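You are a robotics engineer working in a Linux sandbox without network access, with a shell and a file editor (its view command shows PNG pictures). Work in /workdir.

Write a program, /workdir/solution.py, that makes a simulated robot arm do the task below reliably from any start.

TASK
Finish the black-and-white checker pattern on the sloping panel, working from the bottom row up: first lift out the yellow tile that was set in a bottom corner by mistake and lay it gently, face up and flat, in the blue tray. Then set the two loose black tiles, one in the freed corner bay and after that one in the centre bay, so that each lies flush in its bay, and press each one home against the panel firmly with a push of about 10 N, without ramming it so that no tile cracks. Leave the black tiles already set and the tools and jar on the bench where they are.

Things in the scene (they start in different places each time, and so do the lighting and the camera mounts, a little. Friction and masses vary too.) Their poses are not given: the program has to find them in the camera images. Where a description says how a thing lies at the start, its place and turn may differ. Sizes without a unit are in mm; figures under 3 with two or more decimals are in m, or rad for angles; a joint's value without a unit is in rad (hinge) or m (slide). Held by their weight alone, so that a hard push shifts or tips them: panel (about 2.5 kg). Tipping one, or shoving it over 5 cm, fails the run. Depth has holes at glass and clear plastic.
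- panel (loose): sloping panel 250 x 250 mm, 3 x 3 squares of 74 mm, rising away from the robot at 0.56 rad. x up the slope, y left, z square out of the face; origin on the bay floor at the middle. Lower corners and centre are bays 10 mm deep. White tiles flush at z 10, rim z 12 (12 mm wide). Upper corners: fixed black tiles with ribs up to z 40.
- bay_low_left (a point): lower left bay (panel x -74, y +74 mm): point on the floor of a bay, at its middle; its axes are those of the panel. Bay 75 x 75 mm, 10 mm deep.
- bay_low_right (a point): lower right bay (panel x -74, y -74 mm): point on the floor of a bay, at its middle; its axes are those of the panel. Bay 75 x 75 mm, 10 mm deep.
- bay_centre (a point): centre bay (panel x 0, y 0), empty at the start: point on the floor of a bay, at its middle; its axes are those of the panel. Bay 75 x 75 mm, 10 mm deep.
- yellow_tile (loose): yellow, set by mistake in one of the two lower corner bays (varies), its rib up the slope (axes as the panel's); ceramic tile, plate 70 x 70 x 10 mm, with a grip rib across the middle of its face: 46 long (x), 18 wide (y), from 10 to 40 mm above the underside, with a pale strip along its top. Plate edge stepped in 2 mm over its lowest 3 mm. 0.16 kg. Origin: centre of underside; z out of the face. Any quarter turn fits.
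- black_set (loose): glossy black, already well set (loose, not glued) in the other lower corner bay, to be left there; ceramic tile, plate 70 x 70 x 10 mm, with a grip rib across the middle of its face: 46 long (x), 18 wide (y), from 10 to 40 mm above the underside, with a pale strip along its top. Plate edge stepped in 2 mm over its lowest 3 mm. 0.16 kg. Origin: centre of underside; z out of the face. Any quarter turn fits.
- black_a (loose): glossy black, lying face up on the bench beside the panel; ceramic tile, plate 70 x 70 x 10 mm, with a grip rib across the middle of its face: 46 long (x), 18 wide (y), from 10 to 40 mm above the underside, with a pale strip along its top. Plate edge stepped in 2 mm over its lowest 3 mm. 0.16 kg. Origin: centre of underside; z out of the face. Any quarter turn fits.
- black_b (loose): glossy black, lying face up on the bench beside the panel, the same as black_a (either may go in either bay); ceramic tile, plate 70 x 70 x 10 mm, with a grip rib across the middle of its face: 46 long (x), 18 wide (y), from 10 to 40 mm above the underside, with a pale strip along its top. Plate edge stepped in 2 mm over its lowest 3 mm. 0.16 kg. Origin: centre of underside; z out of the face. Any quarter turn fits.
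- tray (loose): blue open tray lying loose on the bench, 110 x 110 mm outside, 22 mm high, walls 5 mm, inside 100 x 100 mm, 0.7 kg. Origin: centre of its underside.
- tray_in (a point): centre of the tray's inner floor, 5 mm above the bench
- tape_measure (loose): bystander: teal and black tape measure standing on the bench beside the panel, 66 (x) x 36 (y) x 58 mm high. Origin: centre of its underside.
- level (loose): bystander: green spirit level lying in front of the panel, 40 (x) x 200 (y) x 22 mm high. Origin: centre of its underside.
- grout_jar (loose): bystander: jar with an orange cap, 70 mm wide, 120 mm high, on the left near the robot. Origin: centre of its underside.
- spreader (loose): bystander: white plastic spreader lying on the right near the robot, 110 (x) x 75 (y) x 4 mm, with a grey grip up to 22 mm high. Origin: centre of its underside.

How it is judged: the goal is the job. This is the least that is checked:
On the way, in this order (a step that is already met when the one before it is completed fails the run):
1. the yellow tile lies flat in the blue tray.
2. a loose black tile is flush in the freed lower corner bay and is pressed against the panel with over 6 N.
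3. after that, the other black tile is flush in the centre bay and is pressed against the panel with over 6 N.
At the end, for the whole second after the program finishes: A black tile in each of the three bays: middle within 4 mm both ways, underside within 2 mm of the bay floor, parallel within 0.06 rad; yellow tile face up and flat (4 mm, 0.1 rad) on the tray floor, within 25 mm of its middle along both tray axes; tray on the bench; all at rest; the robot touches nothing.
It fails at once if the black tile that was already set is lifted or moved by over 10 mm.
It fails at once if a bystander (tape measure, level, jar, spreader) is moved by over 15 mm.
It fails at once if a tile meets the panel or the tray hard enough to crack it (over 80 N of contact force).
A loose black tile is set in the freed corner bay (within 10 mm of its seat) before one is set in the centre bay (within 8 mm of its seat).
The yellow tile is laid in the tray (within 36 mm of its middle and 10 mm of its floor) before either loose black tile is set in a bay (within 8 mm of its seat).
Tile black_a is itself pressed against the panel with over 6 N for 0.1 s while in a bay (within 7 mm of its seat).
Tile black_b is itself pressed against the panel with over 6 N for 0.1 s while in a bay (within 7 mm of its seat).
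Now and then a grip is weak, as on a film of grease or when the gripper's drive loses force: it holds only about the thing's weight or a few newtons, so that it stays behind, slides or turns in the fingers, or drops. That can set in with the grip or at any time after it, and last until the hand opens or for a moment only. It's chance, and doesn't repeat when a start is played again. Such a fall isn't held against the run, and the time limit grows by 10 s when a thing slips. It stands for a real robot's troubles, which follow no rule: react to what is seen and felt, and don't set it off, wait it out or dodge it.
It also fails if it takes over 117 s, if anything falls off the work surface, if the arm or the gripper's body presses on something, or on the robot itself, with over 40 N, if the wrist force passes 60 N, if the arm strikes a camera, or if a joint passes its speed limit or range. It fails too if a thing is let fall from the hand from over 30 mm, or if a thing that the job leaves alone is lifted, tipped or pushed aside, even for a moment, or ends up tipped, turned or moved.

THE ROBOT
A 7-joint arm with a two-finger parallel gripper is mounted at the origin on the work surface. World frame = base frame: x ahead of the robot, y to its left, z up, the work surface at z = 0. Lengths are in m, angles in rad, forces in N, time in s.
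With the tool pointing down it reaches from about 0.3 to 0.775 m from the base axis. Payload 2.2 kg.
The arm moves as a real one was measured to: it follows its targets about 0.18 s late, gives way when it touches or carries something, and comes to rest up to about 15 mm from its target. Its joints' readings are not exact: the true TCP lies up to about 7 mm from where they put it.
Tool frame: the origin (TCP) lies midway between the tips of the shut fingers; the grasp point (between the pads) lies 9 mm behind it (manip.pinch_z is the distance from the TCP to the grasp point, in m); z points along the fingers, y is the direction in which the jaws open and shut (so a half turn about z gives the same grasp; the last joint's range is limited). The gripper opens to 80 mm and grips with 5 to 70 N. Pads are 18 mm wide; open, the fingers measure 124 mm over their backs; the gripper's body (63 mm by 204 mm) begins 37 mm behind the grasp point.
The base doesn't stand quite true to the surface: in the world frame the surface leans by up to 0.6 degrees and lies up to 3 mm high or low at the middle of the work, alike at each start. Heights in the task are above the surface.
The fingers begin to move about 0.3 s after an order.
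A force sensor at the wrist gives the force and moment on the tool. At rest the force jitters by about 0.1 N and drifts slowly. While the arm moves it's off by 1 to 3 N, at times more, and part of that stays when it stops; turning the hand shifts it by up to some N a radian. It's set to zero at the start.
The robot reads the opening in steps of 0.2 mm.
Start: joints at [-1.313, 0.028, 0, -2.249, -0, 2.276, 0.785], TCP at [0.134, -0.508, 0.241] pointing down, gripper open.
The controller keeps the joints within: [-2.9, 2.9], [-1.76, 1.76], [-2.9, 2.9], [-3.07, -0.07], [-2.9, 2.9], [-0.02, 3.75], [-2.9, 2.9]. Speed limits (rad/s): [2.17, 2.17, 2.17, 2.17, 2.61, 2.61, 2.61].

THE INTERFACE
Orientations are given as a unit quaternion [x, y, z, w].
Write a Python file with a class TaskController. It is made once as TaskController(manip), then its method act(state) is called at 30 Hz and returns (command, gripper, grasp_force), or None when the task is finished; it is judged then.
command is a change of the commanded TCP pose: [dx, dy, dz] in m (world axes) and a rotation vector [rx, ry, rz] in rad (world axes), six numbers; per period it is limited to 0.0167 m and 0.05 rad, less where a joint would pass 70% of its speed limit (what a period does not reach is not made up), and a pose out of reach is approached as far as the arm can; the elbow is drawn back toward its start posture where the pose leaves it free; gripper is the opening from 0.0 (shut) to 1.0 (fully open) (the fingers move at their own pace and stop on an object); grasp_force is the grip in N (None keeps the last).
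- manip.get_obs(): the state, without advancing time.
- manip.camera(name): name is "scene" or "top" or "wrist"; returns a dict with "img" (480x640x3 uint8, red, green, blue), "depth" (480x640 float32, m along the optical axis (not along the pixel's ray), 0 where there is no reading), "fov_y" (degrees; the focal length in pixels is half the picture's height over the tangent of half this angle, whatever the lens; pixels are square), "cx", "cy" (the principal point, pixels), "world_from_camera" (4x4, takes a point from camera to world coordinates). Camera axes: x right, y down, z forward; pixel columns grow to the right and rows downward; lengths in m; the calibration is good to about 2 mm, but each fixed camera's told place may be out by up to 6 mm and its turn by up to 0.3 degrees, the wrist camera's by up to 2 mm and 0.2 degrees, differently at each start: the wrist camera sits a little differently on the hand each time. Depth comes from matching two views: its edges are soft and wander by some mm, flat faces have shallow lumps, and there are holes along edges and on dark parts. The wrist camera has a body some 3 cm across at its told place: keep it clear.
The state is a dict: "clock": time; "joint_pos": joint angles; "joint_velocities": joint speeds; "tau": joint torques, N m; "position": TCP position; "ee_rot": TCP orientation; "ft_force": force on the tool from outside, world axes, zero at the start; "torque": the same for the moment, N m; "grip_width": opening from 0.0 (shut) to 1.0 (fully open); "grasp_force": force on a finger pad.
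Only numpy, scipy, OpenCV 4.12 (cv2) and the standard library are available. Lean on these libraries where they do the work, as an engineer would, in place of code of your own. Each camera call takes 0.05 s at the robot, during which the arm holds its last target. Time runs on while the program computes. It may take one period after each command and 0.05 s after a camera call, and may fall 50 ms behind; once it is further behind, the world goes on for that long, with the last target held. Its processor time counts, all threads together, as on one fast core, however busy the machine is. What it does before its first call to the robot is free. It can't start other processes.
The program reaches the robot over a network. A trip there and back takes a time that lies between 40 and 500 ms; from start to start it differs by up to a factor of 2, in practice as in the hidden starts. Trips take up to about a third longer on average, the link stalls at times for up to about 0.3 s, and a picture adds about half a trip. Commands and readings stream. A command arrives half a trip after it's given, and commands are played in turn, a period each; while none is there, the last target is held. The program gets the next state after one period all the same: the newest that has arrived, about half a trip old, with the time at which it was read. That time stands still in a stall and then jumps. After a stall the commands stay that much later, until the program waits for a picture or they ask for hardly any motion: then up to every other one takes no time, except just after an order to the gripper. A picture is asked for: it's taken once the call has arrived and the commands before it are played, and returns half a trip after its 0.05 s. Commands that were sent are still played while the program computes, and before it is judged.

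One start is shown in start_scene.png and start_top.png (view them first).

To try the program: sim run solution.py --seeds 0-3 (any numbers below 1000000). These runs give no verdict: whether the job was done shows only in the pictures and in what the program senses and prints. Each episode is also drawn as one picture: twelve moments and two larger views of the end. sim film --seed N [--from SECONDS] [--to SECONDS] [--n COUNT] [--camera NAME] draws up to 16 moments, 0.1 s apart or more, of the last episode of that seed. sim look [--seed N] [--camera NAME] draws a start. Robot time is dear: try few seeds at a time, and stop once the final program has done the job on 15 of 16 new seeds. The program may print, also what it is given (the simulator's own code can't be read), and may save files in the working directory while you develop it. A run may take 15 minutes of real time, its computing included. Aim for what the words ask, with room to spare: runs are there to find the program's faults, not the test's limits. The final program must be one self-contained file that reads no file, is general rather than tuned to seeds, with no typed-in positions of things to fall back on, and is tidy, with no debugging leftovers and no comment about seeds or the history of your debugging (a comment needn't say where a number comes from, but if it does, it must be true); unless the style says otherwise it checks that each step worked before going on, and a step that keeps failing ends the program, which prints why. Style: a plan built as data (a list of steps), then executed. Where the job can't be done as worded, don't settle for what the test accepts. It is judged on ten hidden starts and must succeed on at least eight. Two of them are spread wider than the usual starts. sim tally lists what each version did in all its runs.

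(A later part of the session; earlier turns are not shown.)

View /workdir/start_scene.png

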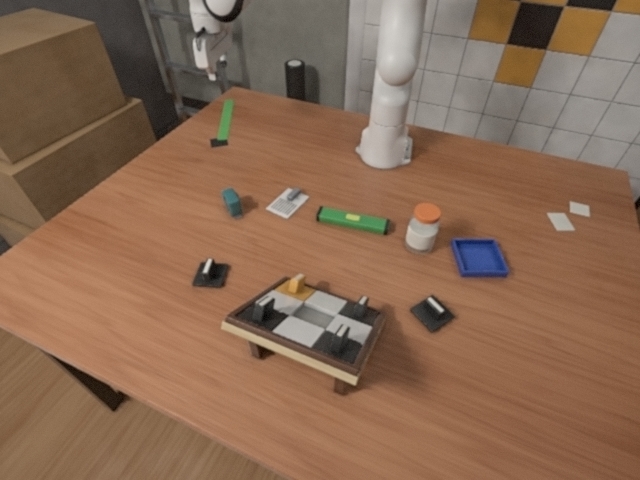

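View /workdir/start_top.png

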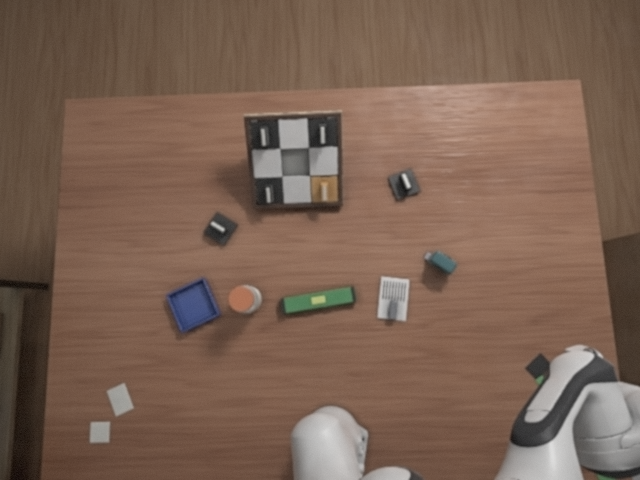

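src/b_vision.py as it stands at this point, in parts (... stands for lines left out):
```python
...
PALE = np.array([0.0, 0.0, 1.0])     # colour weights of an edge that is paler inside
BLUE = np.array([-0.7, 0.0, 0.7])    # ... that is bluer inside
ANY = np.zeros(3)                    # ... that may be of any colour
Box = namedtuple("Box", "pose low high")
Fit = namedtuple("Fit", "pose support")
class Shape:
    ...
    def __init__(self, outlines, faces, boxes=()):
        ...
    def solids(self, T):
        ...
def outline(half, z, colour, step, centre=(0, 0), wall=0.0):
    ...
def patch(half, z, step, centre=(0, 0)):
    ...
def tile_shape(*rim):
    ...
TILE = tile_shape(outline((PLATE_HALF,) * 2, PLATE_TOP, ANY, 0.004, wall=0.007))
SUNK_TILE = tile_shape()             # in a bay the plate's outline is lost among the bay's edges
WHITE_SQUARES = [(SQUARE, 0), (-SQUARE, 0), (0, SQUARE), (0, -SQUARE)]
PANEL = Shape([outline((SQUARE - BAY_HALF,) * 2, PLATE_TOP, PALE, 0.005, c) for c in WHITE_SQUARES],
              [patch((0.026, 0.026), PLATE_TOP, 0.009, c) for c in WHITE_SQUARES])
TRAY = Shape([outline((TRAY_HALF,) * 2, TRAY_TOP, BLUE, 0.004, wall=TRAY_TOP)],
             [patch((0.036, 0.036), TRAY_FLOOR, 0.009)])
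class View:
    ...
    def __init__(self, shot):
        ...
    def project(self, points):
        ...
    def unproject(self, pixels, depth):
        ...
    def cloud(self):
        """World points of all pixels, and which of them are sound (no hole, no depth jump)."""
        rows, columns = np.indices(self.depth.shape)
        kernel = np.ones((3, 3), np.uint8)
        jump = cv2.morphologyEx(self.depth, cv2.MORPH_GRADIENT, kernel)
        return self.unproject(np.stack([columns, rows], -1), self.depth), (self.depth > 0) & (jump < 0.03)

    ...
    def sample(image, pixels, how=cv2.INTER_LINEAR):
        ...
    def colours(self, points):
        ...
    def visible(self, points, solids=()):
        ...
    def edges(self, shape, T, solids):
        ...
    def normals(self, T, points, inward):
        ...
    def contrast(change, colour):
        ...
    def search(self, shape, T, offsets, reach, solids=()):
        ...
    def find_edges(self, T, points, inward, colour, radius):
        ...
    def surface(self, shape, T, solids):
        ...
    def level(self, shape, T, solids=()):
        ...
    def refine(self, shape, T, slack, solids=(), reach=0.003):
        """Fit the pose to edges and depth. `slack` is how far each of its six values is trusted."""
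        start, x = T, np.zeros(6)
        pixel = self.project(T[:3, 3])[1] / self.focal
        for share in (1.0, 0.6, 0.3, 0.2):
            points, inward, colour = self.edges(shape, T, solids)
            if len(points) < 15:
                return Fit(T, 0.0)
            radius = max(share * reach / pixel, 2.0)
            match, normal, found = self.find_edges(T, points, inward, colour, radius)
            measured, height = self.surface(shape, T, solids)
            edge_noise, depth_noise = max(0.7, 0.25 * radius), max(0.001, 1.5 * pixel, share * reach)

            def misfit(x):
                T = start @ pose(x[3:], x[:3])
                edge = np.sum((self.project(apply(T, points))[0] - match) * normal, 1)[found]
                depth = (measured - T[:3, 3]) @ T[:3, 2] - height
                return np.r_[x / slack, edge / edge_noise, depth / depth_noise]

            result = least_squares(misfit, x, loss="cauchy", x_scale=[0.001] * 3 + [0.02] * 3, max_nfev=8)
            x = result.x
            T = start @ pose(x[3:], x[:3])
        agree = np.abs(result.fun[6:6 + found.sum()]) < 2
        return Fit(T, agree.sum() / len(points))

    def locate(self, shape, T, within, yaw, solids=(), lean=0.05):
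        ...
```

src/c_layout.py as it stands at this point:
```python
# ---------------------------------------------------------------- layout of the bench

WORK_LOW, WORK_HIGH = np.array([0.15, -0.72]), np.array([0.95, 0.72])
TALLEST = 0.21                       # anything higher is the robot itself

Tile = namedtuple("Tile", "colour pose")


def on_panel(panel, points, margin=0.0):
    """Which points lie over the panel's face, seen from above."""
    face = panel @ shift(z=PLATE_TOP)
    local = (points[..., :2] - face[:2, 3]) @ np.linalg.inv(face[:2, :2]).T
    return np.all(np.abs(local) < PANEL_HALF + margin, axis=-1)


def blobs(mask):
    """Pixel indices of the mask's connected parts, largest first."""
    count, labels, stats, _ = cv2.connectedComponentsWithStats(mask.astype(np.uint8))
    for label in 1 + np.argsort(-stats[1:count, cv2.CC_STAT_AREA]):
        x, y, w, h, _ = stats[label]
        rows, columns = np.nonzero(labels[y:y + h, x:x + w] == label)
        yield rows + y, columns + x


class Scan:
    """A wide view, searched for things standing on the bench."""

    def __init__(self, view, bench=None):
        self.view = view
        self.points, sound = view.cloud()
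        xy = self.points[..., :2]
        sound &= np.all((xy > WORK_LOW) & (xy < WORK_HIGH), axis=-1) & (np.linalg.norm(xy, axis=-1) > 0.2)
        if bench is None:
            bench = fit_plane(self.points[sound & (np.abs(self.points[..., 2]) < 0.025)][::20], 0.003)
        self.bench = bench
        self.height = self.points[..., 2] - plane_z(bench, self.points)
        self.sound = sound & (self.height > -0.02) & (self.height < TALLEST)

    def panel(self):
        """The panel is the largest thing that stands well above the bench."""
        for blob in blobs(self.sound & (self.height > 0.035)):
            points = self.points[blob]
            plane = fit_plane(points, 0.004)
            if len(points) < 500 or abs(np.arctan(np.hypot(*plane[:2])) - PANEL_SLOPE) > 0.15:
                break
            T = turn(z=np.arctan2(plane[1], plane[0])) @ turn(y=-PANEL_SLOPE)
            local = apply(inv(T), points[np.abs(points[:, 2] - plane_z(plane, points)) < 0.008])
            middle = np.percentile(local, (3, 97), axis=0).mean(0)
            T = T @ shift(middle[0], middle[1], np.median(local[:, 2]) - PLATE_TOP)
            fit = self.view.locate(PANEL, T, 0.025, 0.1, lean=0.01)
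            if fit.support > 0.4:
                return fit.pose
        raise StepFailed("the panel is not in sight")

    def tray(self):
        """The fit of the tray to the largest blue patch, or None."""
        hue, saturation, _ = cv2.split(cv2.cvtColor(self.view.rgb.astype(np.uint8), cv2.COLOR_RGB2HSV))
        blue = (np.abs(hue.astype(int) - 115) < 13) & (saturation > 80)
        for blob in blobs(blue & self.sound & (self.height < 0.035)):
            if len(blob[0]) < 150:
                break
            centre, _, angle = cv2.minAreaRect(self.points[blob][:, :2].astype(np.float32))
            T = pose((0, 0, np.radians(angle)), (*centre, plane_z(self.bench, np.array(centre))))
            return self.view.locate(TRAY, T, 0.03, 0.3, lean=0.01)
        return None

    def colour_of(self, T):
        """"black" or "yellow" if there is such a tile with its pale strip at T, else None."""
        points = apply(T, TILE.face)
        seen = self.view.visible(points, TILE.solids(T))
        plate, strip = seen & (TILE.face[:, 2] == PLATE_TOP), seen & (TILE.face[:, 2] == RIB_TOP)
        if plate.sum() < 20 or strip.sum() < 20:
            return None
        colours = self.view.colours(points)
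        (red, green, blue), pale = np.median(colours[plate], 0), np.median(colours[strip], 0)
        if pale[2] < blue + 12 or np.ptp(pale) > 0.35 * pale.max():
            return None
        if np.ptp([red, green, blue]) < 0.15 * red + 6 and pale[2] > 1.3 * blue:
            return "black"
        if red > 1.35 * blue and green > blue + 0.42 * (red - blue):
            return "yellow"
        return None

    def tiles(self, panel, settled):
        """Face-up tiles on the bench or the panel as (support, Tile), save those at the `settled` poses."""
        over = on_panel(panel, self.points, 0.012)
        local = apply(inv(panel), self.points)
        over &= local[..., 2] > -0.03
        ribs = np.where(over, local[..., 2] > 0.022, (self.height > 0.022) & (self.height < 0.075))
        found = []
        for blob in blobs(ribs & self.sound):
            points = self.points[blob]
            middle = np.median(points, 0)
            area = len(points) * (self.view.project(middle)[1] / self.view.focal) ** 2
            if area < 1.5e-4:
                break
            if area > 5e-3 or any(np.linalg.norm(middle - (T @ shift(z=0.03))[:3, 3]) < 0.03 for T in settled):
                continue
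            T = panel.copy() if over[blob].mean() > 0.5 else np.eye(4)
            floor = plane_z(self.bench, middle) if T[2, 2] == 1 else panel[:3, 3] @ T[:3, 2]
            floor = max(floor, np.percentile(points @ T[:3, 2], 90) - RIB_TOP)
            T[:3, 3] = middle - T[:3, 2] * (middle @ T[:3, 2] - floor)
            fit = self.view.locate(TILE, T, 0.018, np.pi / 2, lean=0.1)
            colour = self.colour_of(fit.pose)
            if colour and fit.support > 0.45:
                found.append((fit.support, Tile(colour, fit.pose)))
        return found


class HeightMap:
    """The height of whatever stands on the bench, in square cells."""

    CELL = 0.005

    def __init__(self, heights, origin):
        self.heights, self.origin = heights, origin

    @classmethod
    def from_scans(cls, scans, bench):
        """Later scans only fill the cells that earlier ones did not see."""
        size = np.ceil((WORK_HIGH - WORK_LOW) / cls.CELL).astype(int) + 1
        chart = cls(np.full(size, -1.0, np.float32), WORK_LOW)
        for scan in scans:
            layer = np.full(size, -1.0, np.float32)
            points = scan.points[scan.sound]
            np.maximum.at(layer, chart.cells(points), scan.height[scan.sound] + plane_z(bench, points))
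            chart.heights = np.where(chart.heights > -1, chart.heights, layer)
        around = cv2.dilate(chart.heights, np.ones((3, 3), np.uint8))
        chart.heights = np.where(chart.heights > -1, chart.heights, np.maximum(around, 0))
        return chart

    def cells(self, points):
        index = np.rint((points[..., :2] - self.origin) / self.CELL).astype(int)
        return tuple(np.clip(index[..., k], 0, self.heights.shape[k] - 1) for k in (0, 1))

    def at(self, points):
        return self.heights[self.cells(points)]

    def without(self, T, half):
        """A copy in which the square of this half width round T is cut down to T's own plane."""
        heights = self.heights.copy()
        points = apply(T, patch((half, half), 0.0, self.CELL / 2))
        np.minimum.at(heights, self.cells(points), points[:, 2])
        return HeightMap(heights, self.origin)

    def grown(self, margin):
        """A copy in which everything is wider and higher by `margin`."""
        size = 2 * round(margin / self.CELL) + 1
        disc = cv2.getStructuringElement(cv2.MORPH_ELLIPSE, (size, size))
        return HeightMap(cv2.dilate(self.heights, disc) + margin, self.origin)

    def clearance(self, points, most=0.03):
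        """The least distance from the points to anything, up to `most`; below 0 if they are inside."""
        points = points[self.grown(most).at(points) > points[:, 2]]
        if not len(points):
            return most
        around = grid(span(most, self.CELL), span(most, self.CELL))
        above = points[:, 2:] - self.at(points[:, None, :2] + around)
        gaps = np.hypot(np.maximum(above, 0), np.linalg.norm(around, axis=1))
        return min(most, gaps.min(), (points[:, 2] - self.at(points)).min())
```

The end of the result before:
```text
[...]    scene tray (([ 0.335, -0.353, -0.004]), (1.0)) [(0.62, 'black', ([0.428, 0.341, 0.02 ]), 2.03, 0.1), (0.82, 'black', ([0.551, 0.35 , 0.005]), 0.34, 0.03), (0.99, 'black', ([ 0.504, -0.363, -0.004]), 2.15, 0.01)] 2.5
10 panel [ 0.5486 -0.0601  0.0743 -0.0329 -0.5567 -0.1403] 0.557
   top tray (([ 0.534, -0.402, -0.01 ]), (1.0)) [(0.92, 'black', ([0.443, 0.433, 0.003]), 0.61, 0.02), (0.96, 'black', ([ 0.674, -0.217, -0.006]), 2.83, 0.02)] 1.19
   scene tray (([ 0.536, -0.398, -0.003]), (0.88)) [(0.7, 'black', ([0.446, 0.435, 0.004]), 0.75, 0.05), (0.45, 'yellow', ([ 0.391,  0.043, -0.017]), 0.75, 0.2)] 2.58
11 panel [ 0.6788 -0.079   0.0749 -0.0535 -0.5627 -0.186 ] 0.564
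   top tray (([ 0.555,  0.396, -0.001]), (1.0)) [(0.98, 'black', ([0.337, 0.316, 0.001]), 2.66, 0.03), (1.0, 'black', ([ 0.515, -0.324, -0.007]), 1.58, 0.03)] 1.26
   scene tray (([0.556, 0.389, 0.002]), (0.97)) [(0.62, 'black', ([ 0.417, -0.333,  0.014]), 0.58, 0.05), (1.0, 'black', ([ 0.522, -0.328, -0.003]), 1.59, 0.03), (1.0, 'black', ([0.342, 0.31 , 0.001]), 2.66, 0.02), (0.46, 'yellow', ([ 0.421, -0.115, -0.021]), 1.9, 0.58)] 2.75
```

```bash
cd /workdir; python - <<'E'
s=open('/workdir/src/b_vision.py').read()
s=s.replace('''        agree = np.abs(result.fun[6:6 + found.sum()]) < 2
        return Fit(T, agree.sum() / len(points))
''','''        edge, depth = np.split(np.abs(result.fun[6:]), [found.sum()])
        return Fit(T, np.sum(edge < 2) / len(points) * (np.mean(depth < 2.5) if len(depth) else 1.0))
''')
s=s.replace('''        """Fit the pose to edges and depth. `slack` is how far each of its six values is trusted."""''','''        """Fit the pose to edges and depth; `slack` says how far each of its six values may be off.

        The fit's support is the share of edge points that agree, times that of the depth points.
        """''')
s+='''def locate_tile(view, T, panel, within, yaw, solids=()):
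    """Fit a tile that lies on something, be it in one of the panel's bays."""
    fit = view.locate(SUNK_TILE if is_sunk(panel, T) else TILE, T, within, yaw, solids, lean=0.1)
    if is_sunk(panel, fit.pose) != is_sunk(panel, T):
        fit = view.locate(SUNK_TILE if is_sunk(panel, fit.pose) else TILE, fit.pose, 0.006, 0.1, solids, lean=0.1)
    return fit


def is_sunk(panel, T):
    local = (inv(panel) @ T)[:3, 3]
    return bool(np.all(np.abs(local) < (PANEL_HALF, PANEL_HALF, 0.006)))


'''
open('/workdir/src/b_vision.py','w').write(s)
s=open('/workdir/src/c_layout.py').read()
a=s.index('    def colour_of');b=s.index('class HeightMap')
s=s[:a]+'''    def has_colour(self, T, colour):
        """Whether the plate of a tile at T has this colour, and its strip is pale."""
        points = apply(T, TILE.face)
        seen = self.view.visible(points, TILE.solids(T))
        plate, strip = seen & (TILE.face[:, 2] == PLATE_TOP), seen & (TILE.face[:, 2] == RIB_TOP)
        if plate.sum() < 15 or strip.sum() < 15:
            return False
        colours = self.view.colours(points)
        body, pale = np.median(colours[plate], 0), np.median(colours[strip], 0)
        return bool(is_coloured(body, colour) and pale[2] > body[2] + 12 and np.ptp(pale) < 0.35 * pale.max())

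    def tiles(self, colour, panel, known):
        """Fits of the face-up tiles of this colour, best first, other than those at the `known` poses."""
        rise = (self.points - panel[:3, 3]) @ panel[:3, 2]
        over = on_panel(panel, self.points, 0.012) & (rise > -0.03)
        rise = np.where(over, rise, self.height)
        fits = []
        for blob in blobs((rise > 0.022) & self.sound):
            points = self.points[blob]
            middle, top = np.median(points, 0), np.percentile(rise[blob], 90)
            area = len(points) * (self.view.project(middle)[1] / self.view.focal) ** 2
            if not 1.5e-4 < area < 7e-3 or top > 0.075 or is_coloured(self.view.rgb[blob], colour).mean() < 0.25:
                continue
            if any(np.linalg.norm(middle - (T @ shift(z=0.03))[:3, 3]) < 0.03 for T in known):
                continue
            T = panel.copy() if over[blob].mean() > 0.5 else np.eye(4)
            T[:3, 3] = middle - T[:3, 2] * (np.median(rise[blob]) - max(0.0, top - RIB_TOP))
            fit = locate_tile(self.view, T, panel, 0.018, np.pi / 2)
            if fit.support > 0.45 and self.has_colour(fit.pose, colour):
                fits.append(fit)
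        return sorted(fits, key=lambda fit: -fit.support)


'''+s[b:]
s=s.replace('''Tile = namedtuple("Tile", "colour pose")

''','''
def is_coloured(rgb, colour):
    """Whether the pixels could belong to a "black" or a "yellow" tile."""
    red, green, blue = np.moveaxis(rgb, -1, 0)
    if colour == "yellow":
        return (red > 1.3 * blue) & (green > blue + 0.42 * (red - blue))
    return (np.ptp(rgb, axis=-1) < 0.2 * red + 6) & (red < 170)

''')
s=s.replace('''        return self.unproject(np.stack([columns, rows], -1), self.depth), (self.depth > 0) & (jump < 0.03)''','')
s=s.replace('''        xy = self.points[..., :2]
        sound &= np.all((xy > WORK_LOW) & (xy < WORK_HIGH), axis=-1) & (np.linalg.norm(xy, axis=-1) > 0.2)
''','''        x, y = self.points[..., 0], self.points[..., 1]
        sound &= (x > WORK_LOW[0]) & (x < WORK_HIGH[0]) & (y > WORK_LOW[1]) & (y < WORK_HIGH[1])
        sound &= (x * x + y * y > BASE_RADIUS ** 2) & (view.depth > FINGER_RANGE)
''')
s=s.replace('''is the robot itself
''','''is the robot itself
BASE_RADIUS = 0.2                    # ... as is anything this near its axis
FINGER_RANGE = 0.125                 # ... or this near a camera
''')
s=s.replace("    return np.all(np.abs(local) < PANEL_HALF + margin, axis=-1)","    return np.maximum(np.abs(local[..., 0]), np.abs(local[..., 1])) < PANEL_HALF + margin")
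s=s.replace('''def blobs(mask):
    """Pixel indices of the mask's connected parts, largest first."""''','''def blobs(mask, least):
    """Pixel indices of the mask's connected parts of at least `least` pixels, largest first."""''')
s=s.replace('''        x, y, w, h, _ = stats[label]
''','''        x, y, w, h, area = stats[label]
        if area < least:
            return
''')
s=s.replace("blobs(self.sound & (self.height > 0.035))","blobs(self.sound & (self.height > 0.035), 500)").replace('''len(points) < 500 or abs(np.arctan(np.hypot(*plane[:2])) - PANEL_SLOPE) > 0.15:
                break''','''abs(np.arctan(np.hypot(*plane[:2])) - PANEL_SLOPE) > 0.15:
                continue''')
s=s.replace('''(self.height < 0.035)):
            if len(blob[0]) < 150:
                break
''','''(self.height < 0.035), 150):
''').replace("blobs((rise > 0.022) & self.sound)","blobs((rise > 0.022) & self.sound, 15)")
s=s.replace('''    def grown(self''','''    def add_tile(self, T):
        for points in patch((PLATE_HALF,) * 2, PLATE_TOP, self.CELL / 2), patch(RIB_HALF, RIB_TOP, self.CELL / 2):
            points = apply(T, points)
            np.maximum.at(self.heights, self.cells(points), points[:, 2])

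    def grown(self''')
open('/workdir/src/c_layout.py','w').write(s)
E
cat > src/d_plan.py <<'E'
# ---------------------------------------------------------------- the arm's geometry

LINKS = [(0, 0.333, 0), (0, 0, -1), (0, 0.316, 1), (0.0825, 0, 1), (-0.0825, 0.384, -1), (0, 0, 1), (0.088, 0, 1)]
LINK_POSES = np.array([turn(x=quarters * np.pi / 2) @ shift(a, 0, d) for a, d, quarters in LINKS])
FLANGE_TO_TCP = pose((0, 0, -np.pi / 4), (0, 0, 0.2192))
JOINT_LOW = np.array([-2.9, -1.76, -2.9, -3.07, -2.9, -0.02, -2.9])
JOINT_HIGH = np.array([2.9, 1.76, 2.9, -0.07, 2.9, 3.75, 2.9])
ELBOW_JOINTS = np.array([0, 1, 1, 1, 1, 1, 0])   # joints that the robot draws back to their start
ELBOW_RATE = 0.5                                 # ... by this share a second
FULL_OPENING = 0.08


def box_points(low, high, step=0.012):
    """Points on the surface of a box."""
    points = grid(*(np.linspace(a, b, int((b - a) / step) + 2) for a, b in zip(low, high)))
    return points[np.any(np.isclose(points, low) | np.isclose(points, high), axis=1)]


HAND = np.vstack([
    box_points((-0.032, -0.103, -0.11), (0.032, 0.103, -0.046)),       # gripper body
    box_points((-0.044, -0.044, -0.167), (0.044, 0.09, -0.112), 0.02),  # last link
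    box_points((0.055, -0.04, -0.106), (0.085, -0.01, -0.076)),         # camera
    box_points((-0.01, -0.055, -0.046), (0.01, 0.055, -0.03)),          # backs of the fingers
])
FINGERTIPS = patch((0.01, 0.05), 0.0, 0.01)
WRIST_SWEEP = patch((0.1, 0.1), -0.167, 0.02)
FOREARM = {4: box_points((-0.05, -0.05, -0.1), (0.05, 0.11, 0.04), 0.025),
           5: box_points((-0.04, -0.048, -0.04), (0.125, 0.0, 0.05), 0.025)}
TILE_UNDERSIDE = patch((PLATE_HALF,) * 2, 0.0, 0.012)


def kinematics(q):
    """The links' poses, the tool's pose and its Jacobian."""
    spins = np.tile(np.eye(4), (7, 1, 1))
    spins[:, 0, 0] = spins[:, 1, 1] = np.cos(q)
    spins[:, 1, 0], spins[:, 0, 1] = np.sin(q), -np.sin(q)
    links = LINK_POSES @ spins
    for i in range(1, 7):
        links[i] = links[i - 1] @ links[i]
    tool = links[6] @ FLANGE_TO_TCP
    axes = links[:, :3, 2]
    return links, tool, np.vstack([np.cross(axes, tool[:3, 3] - links[:, :3, 3]).T, axes.T])


def joint_step(q, goal, home, pull):
    """Joints nearer to `goal` as the robot would move them, and how far off the tool was."""
    _, tool, jacobian = kinematics(q)
    error = difference(goal, tool)
    inverse = jacobian.T @ np.linalg.inv(jacobian @ jacobian.T + 1e-4 * np.eye(6))
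    step = inverse @ error + (np.eye(7) - inverse @ jacobian) @ (pull * ELBOW_JOINTS * (home - q))
    return q + step / max(1.0, np.abs(step).max() / 0.5), np.linalg.norm(error[:3])


def joint_room(q):
    return np.minimum(q - JOINT_LOW, JOINT_HIGH - q).min()


def to_polar(T):
    """(radius, azimuth, height, two tilts, yaw) of a tool pose; the yaw is the one the last joint can take."""
    azimuth = np.arctan2(T[1, 3], T[0, 3])
    axis = np.cross((0, 0, -1), T[:3, 2])
    lean = axis / np.sinc(np.arccos(np.clip(-T[2, 2], -1, 1)) / np.pi)
    upright = pose(-lean) @ T
    middle = azimuth + np.pi / 4
    yaw = middle + (np.arctan2(upright[1, 0], upright[0, 0]) - middle + np.pi) % (2 * np.pi) - np.pi
    return np.array([np.hypot(*T[:2, 3]), azimuth, T[2, 3], lean[0], lean[1], yaw])


def from_polar(rows):
    radius, azimuth, height, lean_x, lean_y, yaw = np.atleast_2d(rows).T
    T = np.tile(np.eye(4), (len(radius), 1, 1))
    down = Rotation.from_euler("xz", np.c_[np.full_like(yaw, np.pi), yaw])
    T[:, :3, :3] = (Rotation.from_rotvec(np.c_[lean_x, lean_y, 0 * yaw]) * down).as_matrix()
    T[:, :3, 3] = np.c_[radius * np.cos(azimuth), radius * np.sin(azimuth), height]
    return T


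# ---------------------------------------------------------------- planning

TRAVEL_MARGIN = 0.025
TRAVEL_SPEED, TRAVEL_TURN, TRAVEL_JOINT_SPEED = 0.32, 1.1, 1.15
EASE = 0.5                           # seconds over which a move speeds up or slows down


def pose_cost(goal, away, chart, home):
    """How awkward it is to come to a tool pose from the offset `away`: little clearance or joint room."""
    _, azimuth, _, _, _, yaw = to_polar(goal)
    q = np.array([azimuth, 0.3, 0, -2.2, 0, 2.5, azimuth - yaw + np.pi / 4])
    cost = 0.0
    for T, pulls in ((shift(*away) @ goal, [0, 0, 0.3, 0.3, 0.3, 0.3, 0, 0, 0]), (goal, [0.2, 0, 0])):
        for pull in pulls:
            q, miss = joint_step(q, T, home, pull)
        elbow_room = -0.7 - q[3]
        cost += 2000 * miss + 60 * max(0.0, 0.25 - min(joint_room(q), elbow_room)) + 0.5 * abs(q[2])
    links = kinematics(q)[0]
    points = np.vstack([apply(goal, HAND), *(apply(links[i], part) for i, part in FOREARM.items())])
    return cost + 20 * (1 - max(chart.clearance(points), -0.01) / 0.03) ** 2


def upper_hull(values):
    """The lowest concave curve over evenly spaced values."""
    u = np.arange(len(values))
    floor = values.min() - 1
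    corners = ConvexHull(np.c_[np.r_[u, u[0], u[-1]], np.r_[values, floor, floor]]).vertices
    corners = np.sort(corners[corners < len(u)])
    return np.interp(u, corners, values[corners])


def ease(rows, durations):
    """Rows resampled at the control rate and smoothed; it takes durations[i] from row i to the next."""
    times = np.r_[0, np.cumsum(np.maximum(durations, 1e-6))]
    window = round(EASE / DT)
    clock = np.arange(1 - window, np.ceil(times[-1] / DT) + window) * DT
    return np.stack([np.convolve(np.interp(clock, times, column), np.ones(window) / window, "valid")
                     for column in rows.T], axis=1)


def plan_route(start, goal, q, home, chart, held):
    """Tool poses, one a period, from `start` to `goal` or to as near above it as is surely clear.

    The route stays low, and a held tile is taken over bare bench where that is possible.
    """
    load = np.zeros((0, 3)) if held is None else apply(held, TILE_UNDERSIDE)
    body = np.vstack([HAND[::2], FINGERTIPS, WRIST_SWEEP, load])
    grown = chart.grown(TRAVEL_MARGIN)
    a, b = to_polar(start), to_polar(goal)
    u = np.linspace(0, 1, 30)
    routes = []
    for bulge in 0, -0.05, -0.1, -0.15, -0.2, -0.27, 0.06:
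        rows = a + u[:, None] * (b - a)
        rows[:, 0] = np.maximum(rows[:, 0] + bulge * np.sin(np.pi * u), min(a[0], b[0], 0.33))
        points = apply(from_polar(rows), body)
        rows[:, 2] = upper_hull(rows[:, 2] + np.maximum(0, (grown.at(points) - points[..., 2]).max(1)))
        path = from_polar(rows)
        steps = np.linalg.norm(np.diff(path[:, :3, 3], axis=0), axis=1)
        cost = steps.sum() + rows[0, 2] + rows[-1, 2]
        if held is not None:
            over_things = (chart.at(apply(path, load)) > 0.018).mean(1)
            cost += steps @ (2 * over_things + 6 * rows[:, 2])[1:]
        routes.append((cost, bulge, rows))

    for lift, (_, _, rows) in product((0, 0.1), sorted(routes)):
        rows = rows + np.outer(np.sin(np.pi * u), (0, 0, lift, 0, 0, 0))
        rising = rows[0, 2] - a[2] > 0.015
        rows = np.vstack([a, rows[0], rows])
        path = from_polar(rows)
        joints, durations = [q], []
        for i, (before, T) in enumerate(zip(path, path[1:])):
            move = difference(T, before)
            duration = max(np.linalg.norm(move[:3]) / TRAVEL_SPEED, np.linalg.norm(move[3:]) / TRAVEL_TURN)
            ahead, miss = joint_step(joint_step(joints[-1], T, home, ELBOW_RATE * duration)[0], T, home, 0)
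            if miss > 0.02 or joint_room(ahead) < min(0.04, joint_room(q) - 0.01):
                break
            pause = 0.6 * EASE if i == 1 and rising else 0.0
            durations.append(max(duration, np.abs(ahead - joints[-1]).max() / TRAVEL_JOINT_SPEED, pause))
            joints.append(ahead)
        else:
            return from_polar(ease(rows, durations))
    raise StepFailed("no route is within the arm's reach")


E
cat > src/e_arm.py <<'E'
# ---------------------------------------------------------------- moving the arm

GRIP_FORCE = 40.0
BUMP_FORCE = 18.0
STIFFNESS = 1200.0                   # N/m, an upper estimate for the tool against something hard
SERVO_GAIN = 4.0                     # 1/s


class Arm:
    """The robot's readings, and its motions as generators of commands."""

    def __init__(self, manip, state):
        self.manip = manip
        self.home = np.array(state["joint_pos"])
        self.opening = FULL_OPENING
        self.grip = None             # the fingers' width on the held tile
        self.trip = 0.3              # there and back over the network
        self.stale = self.backlog = 0
        self.sent = deque([np.zeros(6)] * 45, maxlen=45)
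        self.forces = deque(maxlen=24)
        self.clock = None
        self.read(state)

    def read(self, state):
        self.stale = self.stale + 1 if state["clock"] == self.clock else 0
        self.backlog = max(self.backlog, self.stale)
        self.clock = state["clock"]
        self.q = np.array(state["joint_pos"])
        self.speed = np.abs(state["joint_velocities"]).max()
        self.tool = pose(Rotation.from_quat(state["ee_rot"]).as_rotvec(), state["position"])
        self.force = np.array(state["ft_force"])
        self.forces.append(self.force)
        self.width = state["grip_width"] * FULL_OPENING
        self.squeeze = state["grasp_force"]

    def send(self, step, guard=True):
        """One period's motion; afterwards, check the grip and that nothing was run into."""
        self.sent.appendleft(step)
        yield step, self.opening / FULL_OPENING, GRIP_FORCE
        if self.grip is not None and self.width < self.grip - 0.008:
            self.grip = None
            raise StepFailed("the tile slipped out of the fingers")
        if guard and np.linalg.norm(self.force - self.forces[0]) > BUMP_FORCE:
            for step in list(self.sent)[:30]:
                yield from self.send(-step, guard=False)
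            raise StepFailed("the hand ran into something")

    def pending(self):
        """The motion that is commanded but does not show in the readings yet."""
        age = np.arange(len(self.sent)) * DT - (self.trip + self.backlog * DT + 0.05)
        return np.exp(-np.maximum(age, 0) / 0.13) @ np.array(self.sent)

    def expected(self):
        """Where the tool will come to rest."""
        pending = self.pending()
        return shift(*pending[:3]) @ pose(at=self.tool[:3, 3]) @ pose(pending[3:]) @ shift(*-self.tool[:3, 3]) @ self.tool

    def wait(self, seconds):
        for _ in range(round(seconds / DT)):
            yield from self.send(np.zeros(6), guard=False)

    def picture(self, name):
        view = View(self.manip.camera(name))
        self.sent.extendleft([np.zeros(6)] * round(self.trip / DT + 2))
        self.backlog = 0
        self.read(self.manip.get_obs())
        return view

    def play(self, path):
        for before, T in zip(path, path[1:]):
            yield from self.send(difference(T, before))

    def glide(self, offset, speed, guard=True):
        """Move the tool by a world offset, without feedback."""
        rows = ease(np.array([np.zeros(3), offset]), [np.linalg.norm(offset) / speed])
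        for step in np.diff(rows, axis=0):
            yield from self.send(np.r_[step, 0, 0, 0], guard)

    def steer(self, goal, axis):
        """The expected height over `goal` along `axis`, the error in the other five values, and a step against it."""
        error = difference(goal, self.tool) - self.pending()
        height = -error[:3] @ axis
        error[:3] += height * axis
        step = SERVO_GAIN * error
        step /= max(1.0, np.linalg.norm(step[:3]) / 0.08, np.linalg.norm(step[3:]) / 0.5)
        return height, error, step * DT

    def approach(self, goal, axis, tolerance, patience=2.0):
        """Come down `axis` onto `goal`, within a funnel that narrows to `tolerance`."""
        waited = 0.0
        while waited < patience:
            height, error, step = self.steer(goal, axis)
            off = np.linalg.norm(error[:3])
            speed = np.clip(SERVO_GAIN * (height - min(4 * max(off - tolerance, 0), max(height, 0))), -0.03, 0.06)
            if height > 0.001:
                speed = max(speed, 0.012 * (off < 2 * tolerance))
            step[:3] -= speed * DT * axis
            yield from self.send(step)
            real = difference(goal, self.tool)
            along = real[:3] @ axis
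            if (abs(along) < 0.003 and np.linalg.norm(real[:3] - along * axis) < tolerance
                    and np.linalg.norm(real[3:]) < 0.02):
                return
            waited += DT * (abs(speed) < 0.015)
        if np.linalg.norm(real[:3]) > 0.006:
            raise StepFailed("the hand did not get to where it was sent")

    def push(self, goal, axis, force, hold, beyond):
        """Come slowly down `axis` toward `goal` until the tool pushes with `force`, and keep that up."""
        rest = np.median(list(self.forces)[-6:], axis=0)
        held = 0.0
        for _ in range(round(8 / DT)):
            push = (self.force - rest) @ axis
            height, _, step = self.steer(goal, axis)
            if push > 3:
                step[:] = 0
            coming = -STIFFNESS * self.pending()[:3] @ axis
            speed = np.clip(SERVO_GAIN * (force - push - coming) / STIFFNESS, -0.015, 0.015)
            step[:3] -= speed * DT * axis
            yield from self.send(step, guard=False)
            held = held + DT * (self.stale == 0) if push > 0.88 * force else 0.0
            if held > hold:
                return push
            if (self.tool[:3, 3] - goal[:3, 3]) @ axis < -beyond:
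                break
        raise StepFailed("the tile met nothing to rest on")

    def close(self, width):
        """Shut the fingers on something of this width."""
        self.opening = 0.0
        widths = deque(maxlen=4)
        for _ in range(round(2.5 / DT)):
            yield from self.wait(DT)
            if not self.stale:
                widths.append(self.width)
            if len(widths) == 4 and self.width < width + 0.006 and np.ptp(widths) < 0.0005:
                break
        if abs(self.width - width) > 0.004:
            raise StepFailed(f"the fingers shut to {self.width * 1000:.0f} mm, not on the rib")
        self.grip = self.width

    def open(self, width):
        self.grip, self.opening = None, width
        for _ in range(round(2.5 / DT)):
            if self.width > width - 0.012:
                return
            yield from self.wait(DT)
        raise StepFailed("the fingers did not open")


E
cat > src/f_task.py <<'E'
# ---------------------------------------------------------------- the task

GRASP_HEIGHT = 0.027                 # of the grasp point over the tile's underside
GRASP_PITCHES = (0.25, 0.1, -0.05)   # leaning the hand toward its camera eases the wrist at the panel
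JAW_PLAY = 0.028
HOVER = 0.055
PRESS_FORCE = 10.0
LAY_FORCE = 4.0
MAX_TRIES = 5
TIME_LIMIT = 117.0
PARK = np.array([0.5, 1.31, 0.26, 0, 0, 1.31])
QUARTERS = [turn(z=k * np.pi / 2) for k in range(4)]

Job = namedtuple("Job", "colour place")
Step = namedtuple("Step", "action job")
Grasp = namedtuple("Grasp", "tool width")    # the tool's pose in the tile's frame; the rib's width between the jaws

TO_TRAY, TO_CORNER, TO_CENTRE = Job("yellow", "tray"), Job("black", "corner bay"), Job("black", "centre bay")
PLAN = [
    Step("survey", None),
    *(Step(action, TO_TRAY) for action in ("find", "grasp", "carry", "lay", "release", "check")),
    *(Step(action, TO_CORNER) for action in ("find", "grasp", "carry", "press_home", "release", "check")),
    *(Step(action, TO_CENTRE) for action in ("find", "grasp", "carry", "press_home", "release", "check")),
]


class TaskController:
    """Executes PLAN. When a step fails, its job is begun again from its first step."""

    def __init__(self, manip):
        self.manip = manip
        self.arm = self.commands = None
        self.tile = None             # where the tile of the present job was last seen lying
        self.held = None             # its pose in the tool frame, from the grasp until it is let go

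    def act(self, state):
        if self.arm is None:
            self.arm = Arm(self.manip, state)
            self.commands = self.execute(PLAN)
        else:
            self.arm.read(state)
        return next(self.commands, None)

    def execute(self, plan):
        failures = dict.fromkeys((step.job for step in plan), 0)
        index = 0
        while index < len(plan):
            action, job = plan[index]
            try:
                yield from getattr(self, action)(job)
                index += 1
            except StepFailed as reason:
                name = f"{action} ({job.colour} tile to {job.place})" if job else action
                print(f"{self.arm.clock:.1f} s: {name} failed: {reason}")
                failures[job] += 1
                if failures[job] == MAX_TRIES:
                    print(f"Giving up after {MAX_TRIES} tries: {reason}")
                    return
                index = [step.job for step in plan].index(job)
        print(f"Finished after {self.arm.clock:.1f} s")

    # ------------------------------------------------------------ steps

    def survey(self, _):
        """Find everything in the fixed cameras' pictures."""
        arm = self.arm
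        yield from arm.wait(DT)
        views, clocks = [], []
        for name in "wrist", "top", "scene":
            views.append(arm.picture(name))
            clocks.append(arm.clock)
        arm.trip = np.clip((np.diff(clocks).min() - 0.05) / 1.5, 0.04, 0.6)
        self.camera_to_tool = inv(views[0].pose) @ arm.tool
        top, scene = Scan(views[1]), Scan(views[2])
        self.bench = (top.bench + scene.bench) / 2
        self.chart = HeightMap.from_scans([top, scene], self.bench)
        self.panel = top.panel()
        self.chart_aligned = False

        plate = TILE.face[TILE.face[:, 2] == PLATE_TOP]
        corners = [shift(-SQUARE, y) for y in (SQUARE, -SQUARE)]
        colours = [top.view.colours(apply(self.panel @ corner, plate)).mean(0) for corner in corners]
        corners = [corners[i] for i in np.argsort([blue - red for red, _, blue in colours])]
        self.bays = {"corner bay": corners[0], "centre bay": np.eye(4)}
        self.set_tiles = [corners[1], shift(SQUARE, SQUARE), shift(SQUARE, -SQUARE)]

        trays, tiles = [], []
        for scan in top, scene:
            if not trays or trays[0].support < 0.7:
                trays = sorted(filter(None, [*trays, scan.tray()]), key=lambda fit: -fit.support)
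            sure = [fit.pose for fit in tiles if fit.support > 0.75]
            if len(sure) < 2:
                tiles += scan.tiles("black", self.panel, [self.panel @ T for T in self.set_tiles] + sure)
        self.loose = []
        for fit in sorted(tiles, key=lambda fit: -fit.support):
            if len(self.loose) < 2 and all(distance(fit.pose, T) > 0.05 for T in self.loose):
                self.loose.append(fit.pose)
        if not trays or len(self.loose) < 2:
            raise StepFailed("the tray or a loose black tile is not in sight")
        self.tray = trays[0].pose

    def find(self, job):
        """Choose the job's tile; after a failure, free the hand and look where the tile has got to."""
        if self.tile is not None:
            if self.arm.grip is not None:
                yield from self.put_back()
            yield from self.search(job)
        elif job.colour == "yellow":
            self.tile = self.panel @ self.bays["corner bay"]
        else:
            self.loose.sort(key=lambda T: distance(T, self.arm.tool) + distance(T, self.target(job)))
            self.tile = self.loose.pop(0)

    def grasp(self, job):
        """Measure the tile from above, take it by its rib and lift it off."""
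        arm = self.arm
        self.grip = grasp = self.choose_grasp(job)
        arm.opening = grasp.width + JAW_PLAY
        yield from self.travel(self.tile @ shift(z=HOVER) @ grasp.tool)
        view = yield from self.look()
        if on_panel(self.panel, self.tile[:3, 3]):
            offset = inv(self.panel) @ self.tile
            self.measure_panel(view, 0.025)
            self.tile = self.panel @ offset
        fit = locate_tile(view, self.tile, self.panel, 0.025, 0.2, self.solids(view))
        if fit.support < 0.5:
            raise StepFailed("the tile is not where it was seen")
        self.tile = fit.pose
        up = self.tile[:3, 2]
        yield from arm.approach(self.tile @ grasp.tool, up, 0.002)
        yield from arm.close(grasp.width)
        self.held = inv(grasp.tool)
        yield from arm.glide(up * (HOVER + 0.005), 0.08)

    def carry(self, job):
        """Bring the tile over its place, and measure both."""
        self.placing = self.choose_placing(job, self.held)[1]
        yield from self.travel(self.goal(job, HOVER))
        yield from self.measure(job, 0.025)

    def lay(self, job):
        up = self.tray[:3, 2]
        yield from self.arm.approach(self.goal(job, 0.006), up, 0.004)
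        yield from self.arm.push(self.goal(job), up, LAY_FORCE, hold=0.0, beyond=0.012)

    def press_home(self, job):
        """Line the tile up just over its bay, lower it in and press it."""
        arm = self.arm
        for _ in range(3):
            yield from arm.approach(self.goal(job, 0.019), self.panel[:3, 2], 0.0015)
            yield from self.measure(job, 0.008)
            up = self.panel[:3, 2]
            yield from arm.approach(self.goal(job, 0.017), up, 0.0012)
            yield from arm.push(self.goal(job), up, PRESS_FORCE, hold=0.5, beyond=0.015)
            if (arm.tool[:3, 3] - self.goal(job)[:3, 3]) @ up < 0.003:
                return
            print(f"{arm.clock:.1f} s: the tile caught on the edge of the {job.place}")
            yield from arm.glide(up * 0.035, 0.06, guard=False)
        raise StepFailed("the tile does not go into its bay")

    def release(self, job):
        self.tile = self.target(job) @ self.placing
        yield from self.let_go(self.tile[:3, 2])

    def check(self, job):
        """Look whether the tile lies as it should."""
        view = yield from self.look()
        self.measure_place(job, view, 0.008)
        fit = locate_tile(view, self.target(job) @ self.placing, self.panel, 0.015, 0.2, self.solids(view))
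        if fit.support < 0.5:
            raise StepFailed("the tile is not to be seen in its place")
        self.tile = fit.pose
        offset = inv(self.target(job)) @ self.tile
        aside, rise, lean = np.abs(offset[:2, 3]).max(), offset[2, 3], tilt(offset)
        most = (0.02, 0.003, 0.07) if job.place == "tray" else (0.004, 0.0018, 0.045)
        report = f"{aside * 1000:.1f} mm off the middle, {rise * 1000:.1f} mm high, tilted {lean:.3f} rad"
        if np.any(np.array([aside, rise, lean]) > most):
            raise StepFailed(f"the tile lies {report}")
        print(f"{self.arm.clock:.1f} s: {job.colour} tile in the {job.place}: {report}")
        if job.place in self.bays:
            self.set_tiles.append(self.bays[job.place])
        self.chart.add_tile(self.tile)
        self.tile = None

    # ------------------------------------------------------------ choosing poses

    def target(self, job):
        """Where the middle of the tile's underside belongs."""
        return self.tray @ shift(z=TRAY_FLOOR) if job.place == "tray" else self.panel @ self.bays[job.place]

    def goal(self, job, height=0.0):
        """The tool pose that puts the held tile at this height over its place."""
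        return self.target(job) @ shift(z=height) @ self.placing @ inv(self.held)

    def choose_placing(self, job, held):
        """The cost of the best quarter turn for a tile held so, and that turn."""
        target = self.target(job)
        turns = QUARTERS
        if job.place != "tray":
            turns = [max(QUARTERS, key=lambda quarter: (quarter @ inv(held))[0, 0])]
        chart = self.chart.without(target, PLATE_HALF + 0.01)
        yaw = to_polar(self.arm.tool)[5]
        options = []
        for quarter in turns:
            tool = target @ quarter @ inv(held)
            cost = pose_cost(tool, target[:3, 2] * HOVER, chart, self.arm.home)
            options.append((cost + 0.6 * abs(to_polar(tool)[5] - yaw), quarter))
        return min(options, key=lambda option: option[0])

    def choose_grasp(self, job):
        """The turn and pitch of the hand that leave most room, at the tile and at its place."""
        chart = self.chart.without(self.tile, PLATE_HALF + 0.02)
        options = []
        for rank, pitch in enumerate(GRASP_PITCHES):
            tool = shift(z=GRASP_HEIGHT) @ turn(y=pitch) @ turn(x=np.pi) @ shift(z=self.manip.pinch_z)
            later, placing = self.choose_placing(job, inv(tool))
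            yaws = to_polar(self.arm.tool)[5], to_polar(self.target(job) @ placing @ tool)[5]
            for k, quarter in enumerate(QUARTERS):
                lengthwise = k % 2
                goal = self.tile @ quarter @ tool
                cost = pose_cost(goal, self.tile[:3, 2] * HOVER, chart, self.arm.home) + later
                cost += 0.4 * np.abs(to_polar(goal)[5] - np.array(yaws)).sum() + 2.0 * lengthwise + 0.3 * rank
                options.append((cost, Grasp(quarter @ tool, 2 * RIB_HALF[1 - lengthwise])))
        return min(options, key=lambda option: option[0])[1]

    def travel(self, goal):
        arm = self.arm
        yield from arm.play(plan_route(arm.expected(), goal, arm.q, arm.home, self.chart, self.held))

    # ------------------------------------------------------------ measuring with the wrist camera

    def look(self):
        yield from self.arm.wait(0.25)
        return self.arm.picture("wrist")

    def solids(self, view):
        """What may hide a shape from the wrist camera: the fingers, a held tile, the set tiles' ribs."""
        tool, gap = view.pose @ self.camera_to_tool, self.arm.width / 2
        solids = [Box(tool @ side, np.array([-0.013, gap - 0.002, -0.05]), np.array([0.013, gap + 0.024, 0.002]))
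                  for side in QUARTERS[::2]]
        return solids + [TILE.solids(self.panel @ T)[1] for T in self.set_tiles]

    def measure_panel(self, view, within, solids=()):
        fit = view.locate(PANEL, self.panel, within, 0.1, [*self.solids(view), *solids], lean=0.02)
        if fit.support < 0.5:
            raise StepFailed("the panel is not where it was seen")
        if not self.chart_aligned:
            error = shift(*(fit.pose - self.panel)[:2, 3])
            self.chart.origin = self.chart.origin + error[:2, 3]
            self.loose = [error @ T for T in self.loose]
            self.tray = error @ self.tray
            self.chart_aligned = True
        self.panel = fit.pose

    def measure_place(self, job, view, within, solids=()):
        if job.place != "tray":
            return self.measure_panel(view, within, solids)
        fit = view.locate(TRAY, self.tray, within, 0.1, [*self.solids(view), *solids], lean=0.01)
        if fit.support < 0.4:
            raise StepFailed("the tray is not where it was seen")
        self.tray = fit.pose

    def measure_held(self, view):
        """Measure how the tile sits in the fingers. It can slide and pivot between the pads."""
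        tool, solids = view.pose @ self.camera_to_tool, self.solids(view)
        slack = np.array([0.004, 0.004, 0.004, 0.05, 0.05, 0.05])
        fit = view.refine(TILE, tool @ self.held, slack, solids)
        if fit.support < 0.6:
            pivot = shift(z=-self.manip.pinch_z)
            moves = poses(grid(span(0.0125, 0.0025), [0], np.arange(-0.005, 0.021, 0.0025)),
                          grid([0], span(0.7, 0.07), [0]))
            offsets = inv(self.held) @ pivot @ moves @ inv(pivot) @ self.held
            moved = view.refine(TILE, view.search(TILE, tool @ self.held, offsets, 0.002, solids), slack, solids)
            fit = max(fit, moved, key=lambda fit: fit.support)
        if fit.support < 0.4:
            raise StepFailed("the tile is not to be seen in the fingers")
        self.held = inv(tool) @ fit.pose
        return fit.pose

    def measure(self, job, within):
        """Measure the held tile and its place in one picture."""
        view = yield from self.look()
        tile = self.measure_held(view)
        slip = self.held @ self.grip.tool
        if job.place != "tray" and (np.linalg.norm(slip[:3, 3]) > 0.009 or tilt(slip) > 0.15):
            raise StepFailed("the tile has slid or turned in the fingers")
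        self.measure_place(job, view, within, TILE.solids(tile))

    # ------------------------------------------------------------ letting go and recovering

    def let_go(self, up):
        """Take the load off while the fingers open, then draw back."""
        arm = self.arm
        self.held, arm.grip, arm.opening = None, None, self.grip.width + JAW_PLAY
        for _ in range(8):
            yield from arm.send(np.r_[up * 0.001, 0, 0, 0], guard=False)
        yield from arm.open(arm.opening)
        yield from arm.glide(up * HOVER, 0.12, guard=False)

    def put_back(self):
        """Set a badly held tile down where it was taken from."""
        arm, up = self.arm, self.tile[:3, 2]
        goal = self.tile @ self.grip.tool
        sag = max(0.0, -apply(inv(self.tile) @ goal @ self.held, TILE_UNDERSIDE)[:, 2].min())
        yield from self.travel(shift(*up * (HOVER + sag)) @ goal)
        yield from arm.approach(shift(*up * (0.006 + sag)) @ goal, up, 0.003)
        yield from arm.push(goal, up, LAY_FORCE, hold=0.0, beyond=0.012)
        yield from self.let_go(up)

    def search(self, job):
        """Look for the tile: under the hand, from higher up, and then with the arm out of the way."""
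        arm = self.arm
        last = self.tile if self.held is None else arm.tool @ self.held
        self.held = None
        yield from arm.open(FULL_OPENING * 0.9)
        if (arm.tool[:3, 3] - self.tile[:3, 3]) @ self.tile[:3, 2] < HOVER and distance(arm.tool, self.tile) < 0.08:
            yield from arm.glide(self.tile[:3, 2] * 0.04, 0.12, guard=False)
        known = [self.panel @ T for T in self.set_tiles] + self.loose
        high = to_polar(arm.tool) * (1, 1, 0, 0, 0, 1) + (0, 0, 0.24, 0, 0, 0)
        high[0] = np.clip(high[0], 0.36, 0.68)
        side = np.sign(high[1]) or 1.0
        for where, cameras in (None, ["wrist"]), (high, ["wrist"]), (PARK * (1, side, 1, 1, 1, side), ["top", "scene"]):
            if where is not None:
                yield from self.travel(from_polar(where)[0])
            yield from arm.wait(0.25)
            for name in cameras:
                scan = Scan(arm.picture(name), self.bench if name == "wrist" else None)
                fits = [fit for fit in scan.tiles(job.colour, self.panel, known) if fit.support > 0.55]
                if fits:
                    self.tile = min((fit.pose for fit in fits), key=lambda T: distance(T, last))
                    return
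        raise StepFailed("the tile is nowhere to be seen lying face up")
E
cat > build.sh <<'E'
cd /workdir; cat src/a_head.py src/b_vision.py src/c_layout.py src/d_plan.py src/e_arm.py src/f_task.py > solution.py
cat solution.py src/debug.py > dbg.py
E
cat > src/debug.py <<'E'


# ---- development wrapper: logs everything
import pickle, time, traceback, hashlib, sys
_Base = TaskController
_LOG = dict(ticks=[], pics=[], ev=[])
def _ev(*a):
    _LOG['ev'].append(a)
def _wrap(cls, name, fmt):
    f = getattr(cls, name)
    def g(self, *a, **k):
        r = f(self, *a, **k); fmt(self, a, r); return r
    setattr(cls, name, g)
_wrap(View, 'refine', lambda s, a, r: _ev('fit', len(_LOG['pics']) - 1, {id(TILE): 'TILE', id(SUNK_TILE): 'SUNK_TILE', id(PANEL): 'PANEL', id(TRAY): 'TRAY'}[id(a[0])], r.pose, r.support, [tuple(b) for b in (a[3] if len(a) > 3 else [])], s.pose))
class _M:
    def __init__(s, m): s.m = m; s.pinch_z = m.pinch_z
    def get_obs(s): return s.m.get_obs()
    def camera(s, n):
        r = s.m.camera(n); _LOG['pics'].append((n, r, len(_LOG['ticks']))); return r
class TaskController(_Base):
    def __init__(s, m):
        super().__init__(_M(m)); s.n = 0
    def save(s):
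        h = hashlib.md5(_LOG['pics'][1][1]['world_from_camera'].tobytes()).hexdigest()[:6]
        _LOG['trip'] = s.arm.trip
        pickle.dump(_LOG, open(f'/workdir/data/r_{h}.pkl', 'wb')); print('log', h, 'trip %.2f' % s.arm.trip)
    def act(s, st):
        try:
            r = super().act(st)
        except Exception:
            print(traceback.format_exc()); r = None
        g, names, goal, axis = s.commands, [], None, None
        while g is not None and g.gi_frame is not None:
            names.append(g.gi_code.co_name); l = g.gi_frame.f_locals
            if 'axis' in l: goal, axis = l['goal'], l['axis']
            g = g.gi_yieldfrom
        _LOG['ticks'].append((st, r, '.'.join(names[1:-1]), goal, axis, s.held))
        if r is None or st['clock'] > 140:
            s.save(); return None
        if st['clock'] > 113 and not s.n:
            s.n = 1; s.save()
        return r
E
sh build.sh
cat > off.py <<'E'
import sys,time,pickle,numpy as np
import solution as S
from solution import *
np.set_printoptions(precision=3,suppress=True,linewidth=160)
class M:
    pinch_z=.0088
    def __init__(s,d): s.d=d
    def camera(s,n): return s.d[n]
    def get_obs(s): return s.d['st']
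def teleport(c,path):
    q=c.arm.q
    mr=9;mv=0
    for T in path:
        q2=joint_step(joint_step(q,T,c.arm.home,ELBOW_RATE*DT)[0],T,c.arm.home,0)[0];mv=max(mv,np.abs(q2-q).max()/DT);q=q2;mr=min(mr,joint_room(q))
    c.arm.q=q;c.arm.tool=path[-1];return mr,mv
def go(c,goal,final,chart):
    t=time.time();p=plan_route(c.arm.tool,goal,c.arm.q,c.arm.home,c.chart,c.held);t=time.time()-t
    mr,mv=teleport(c,p);up=p[-1][2,3]-goal[2,3];zmax=p[:,2,3].max()
    r2,_=teleport(c,[shift(*((goal-final)[:3,3]*u))@final for u in np.linspace(1,0,90)]);q=c.arm.q
    L=kinematics(q)[0];cl=chart.clearance(np.vstack([apply(final,HAND),*(apply(L[i],pp) for i,pp in FOREARM.items())]))
    teleport(c,[shift(*((goal-final)[:3,3]*u))@final for u in np.linspace(0,1,60)])
    return f'T {len(p)*DT:.1f} cpu {t:.2f} raised {up*1e3:.0f} zmax {zmax:.2f} room {mr:.2f}/{r2:.2f} v {mv:.1f} clear {cl*1e3:.0f} q {q.round(1)}'
for f in sys.argv[1:]:
    d=pickle.load(open(f,'rb'));c=TaskController(M(d));c.arm=Arm(c.manip,d['st']);t=time.time()
    list(c.survey(None));print(f,'survey %.2f'%(time.time()-t),c.panel[:2,3],c.bays['corner bay'][1,3],c.tray[:2,3],[T[:2,3] for T in c.loose])
    for job in TO_TRAY,TO_CORNER,TO_CENTRE:
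        c.tile=None;c.held=None;list(c.find(job));t=time.time();g=c.choose_grasp(job);t=time.time()-t
        print('  pick w%.0f p%.2f cpu %.2f'%(g.width*1e3,np.arccos(-g.tool[2,2]),t),go(c,c.tile@shift(z=HOVER)@g.tool,c.tile@g.tool,c.chart.without(c.tile,.055)))
        c.held=inv(g.tool);c.placing=c.choose_placing(job,c.held)[1]
        print('  place                  ',go(c,c.goal(job,HOVER),c.goal(job),c.chart.without(c.target(job),.045)))
E
OMP_NUM_THREADS=1 python off.py data/start{0,1,2,3,4,5,6,7,8,9,10,11}.pkl
```

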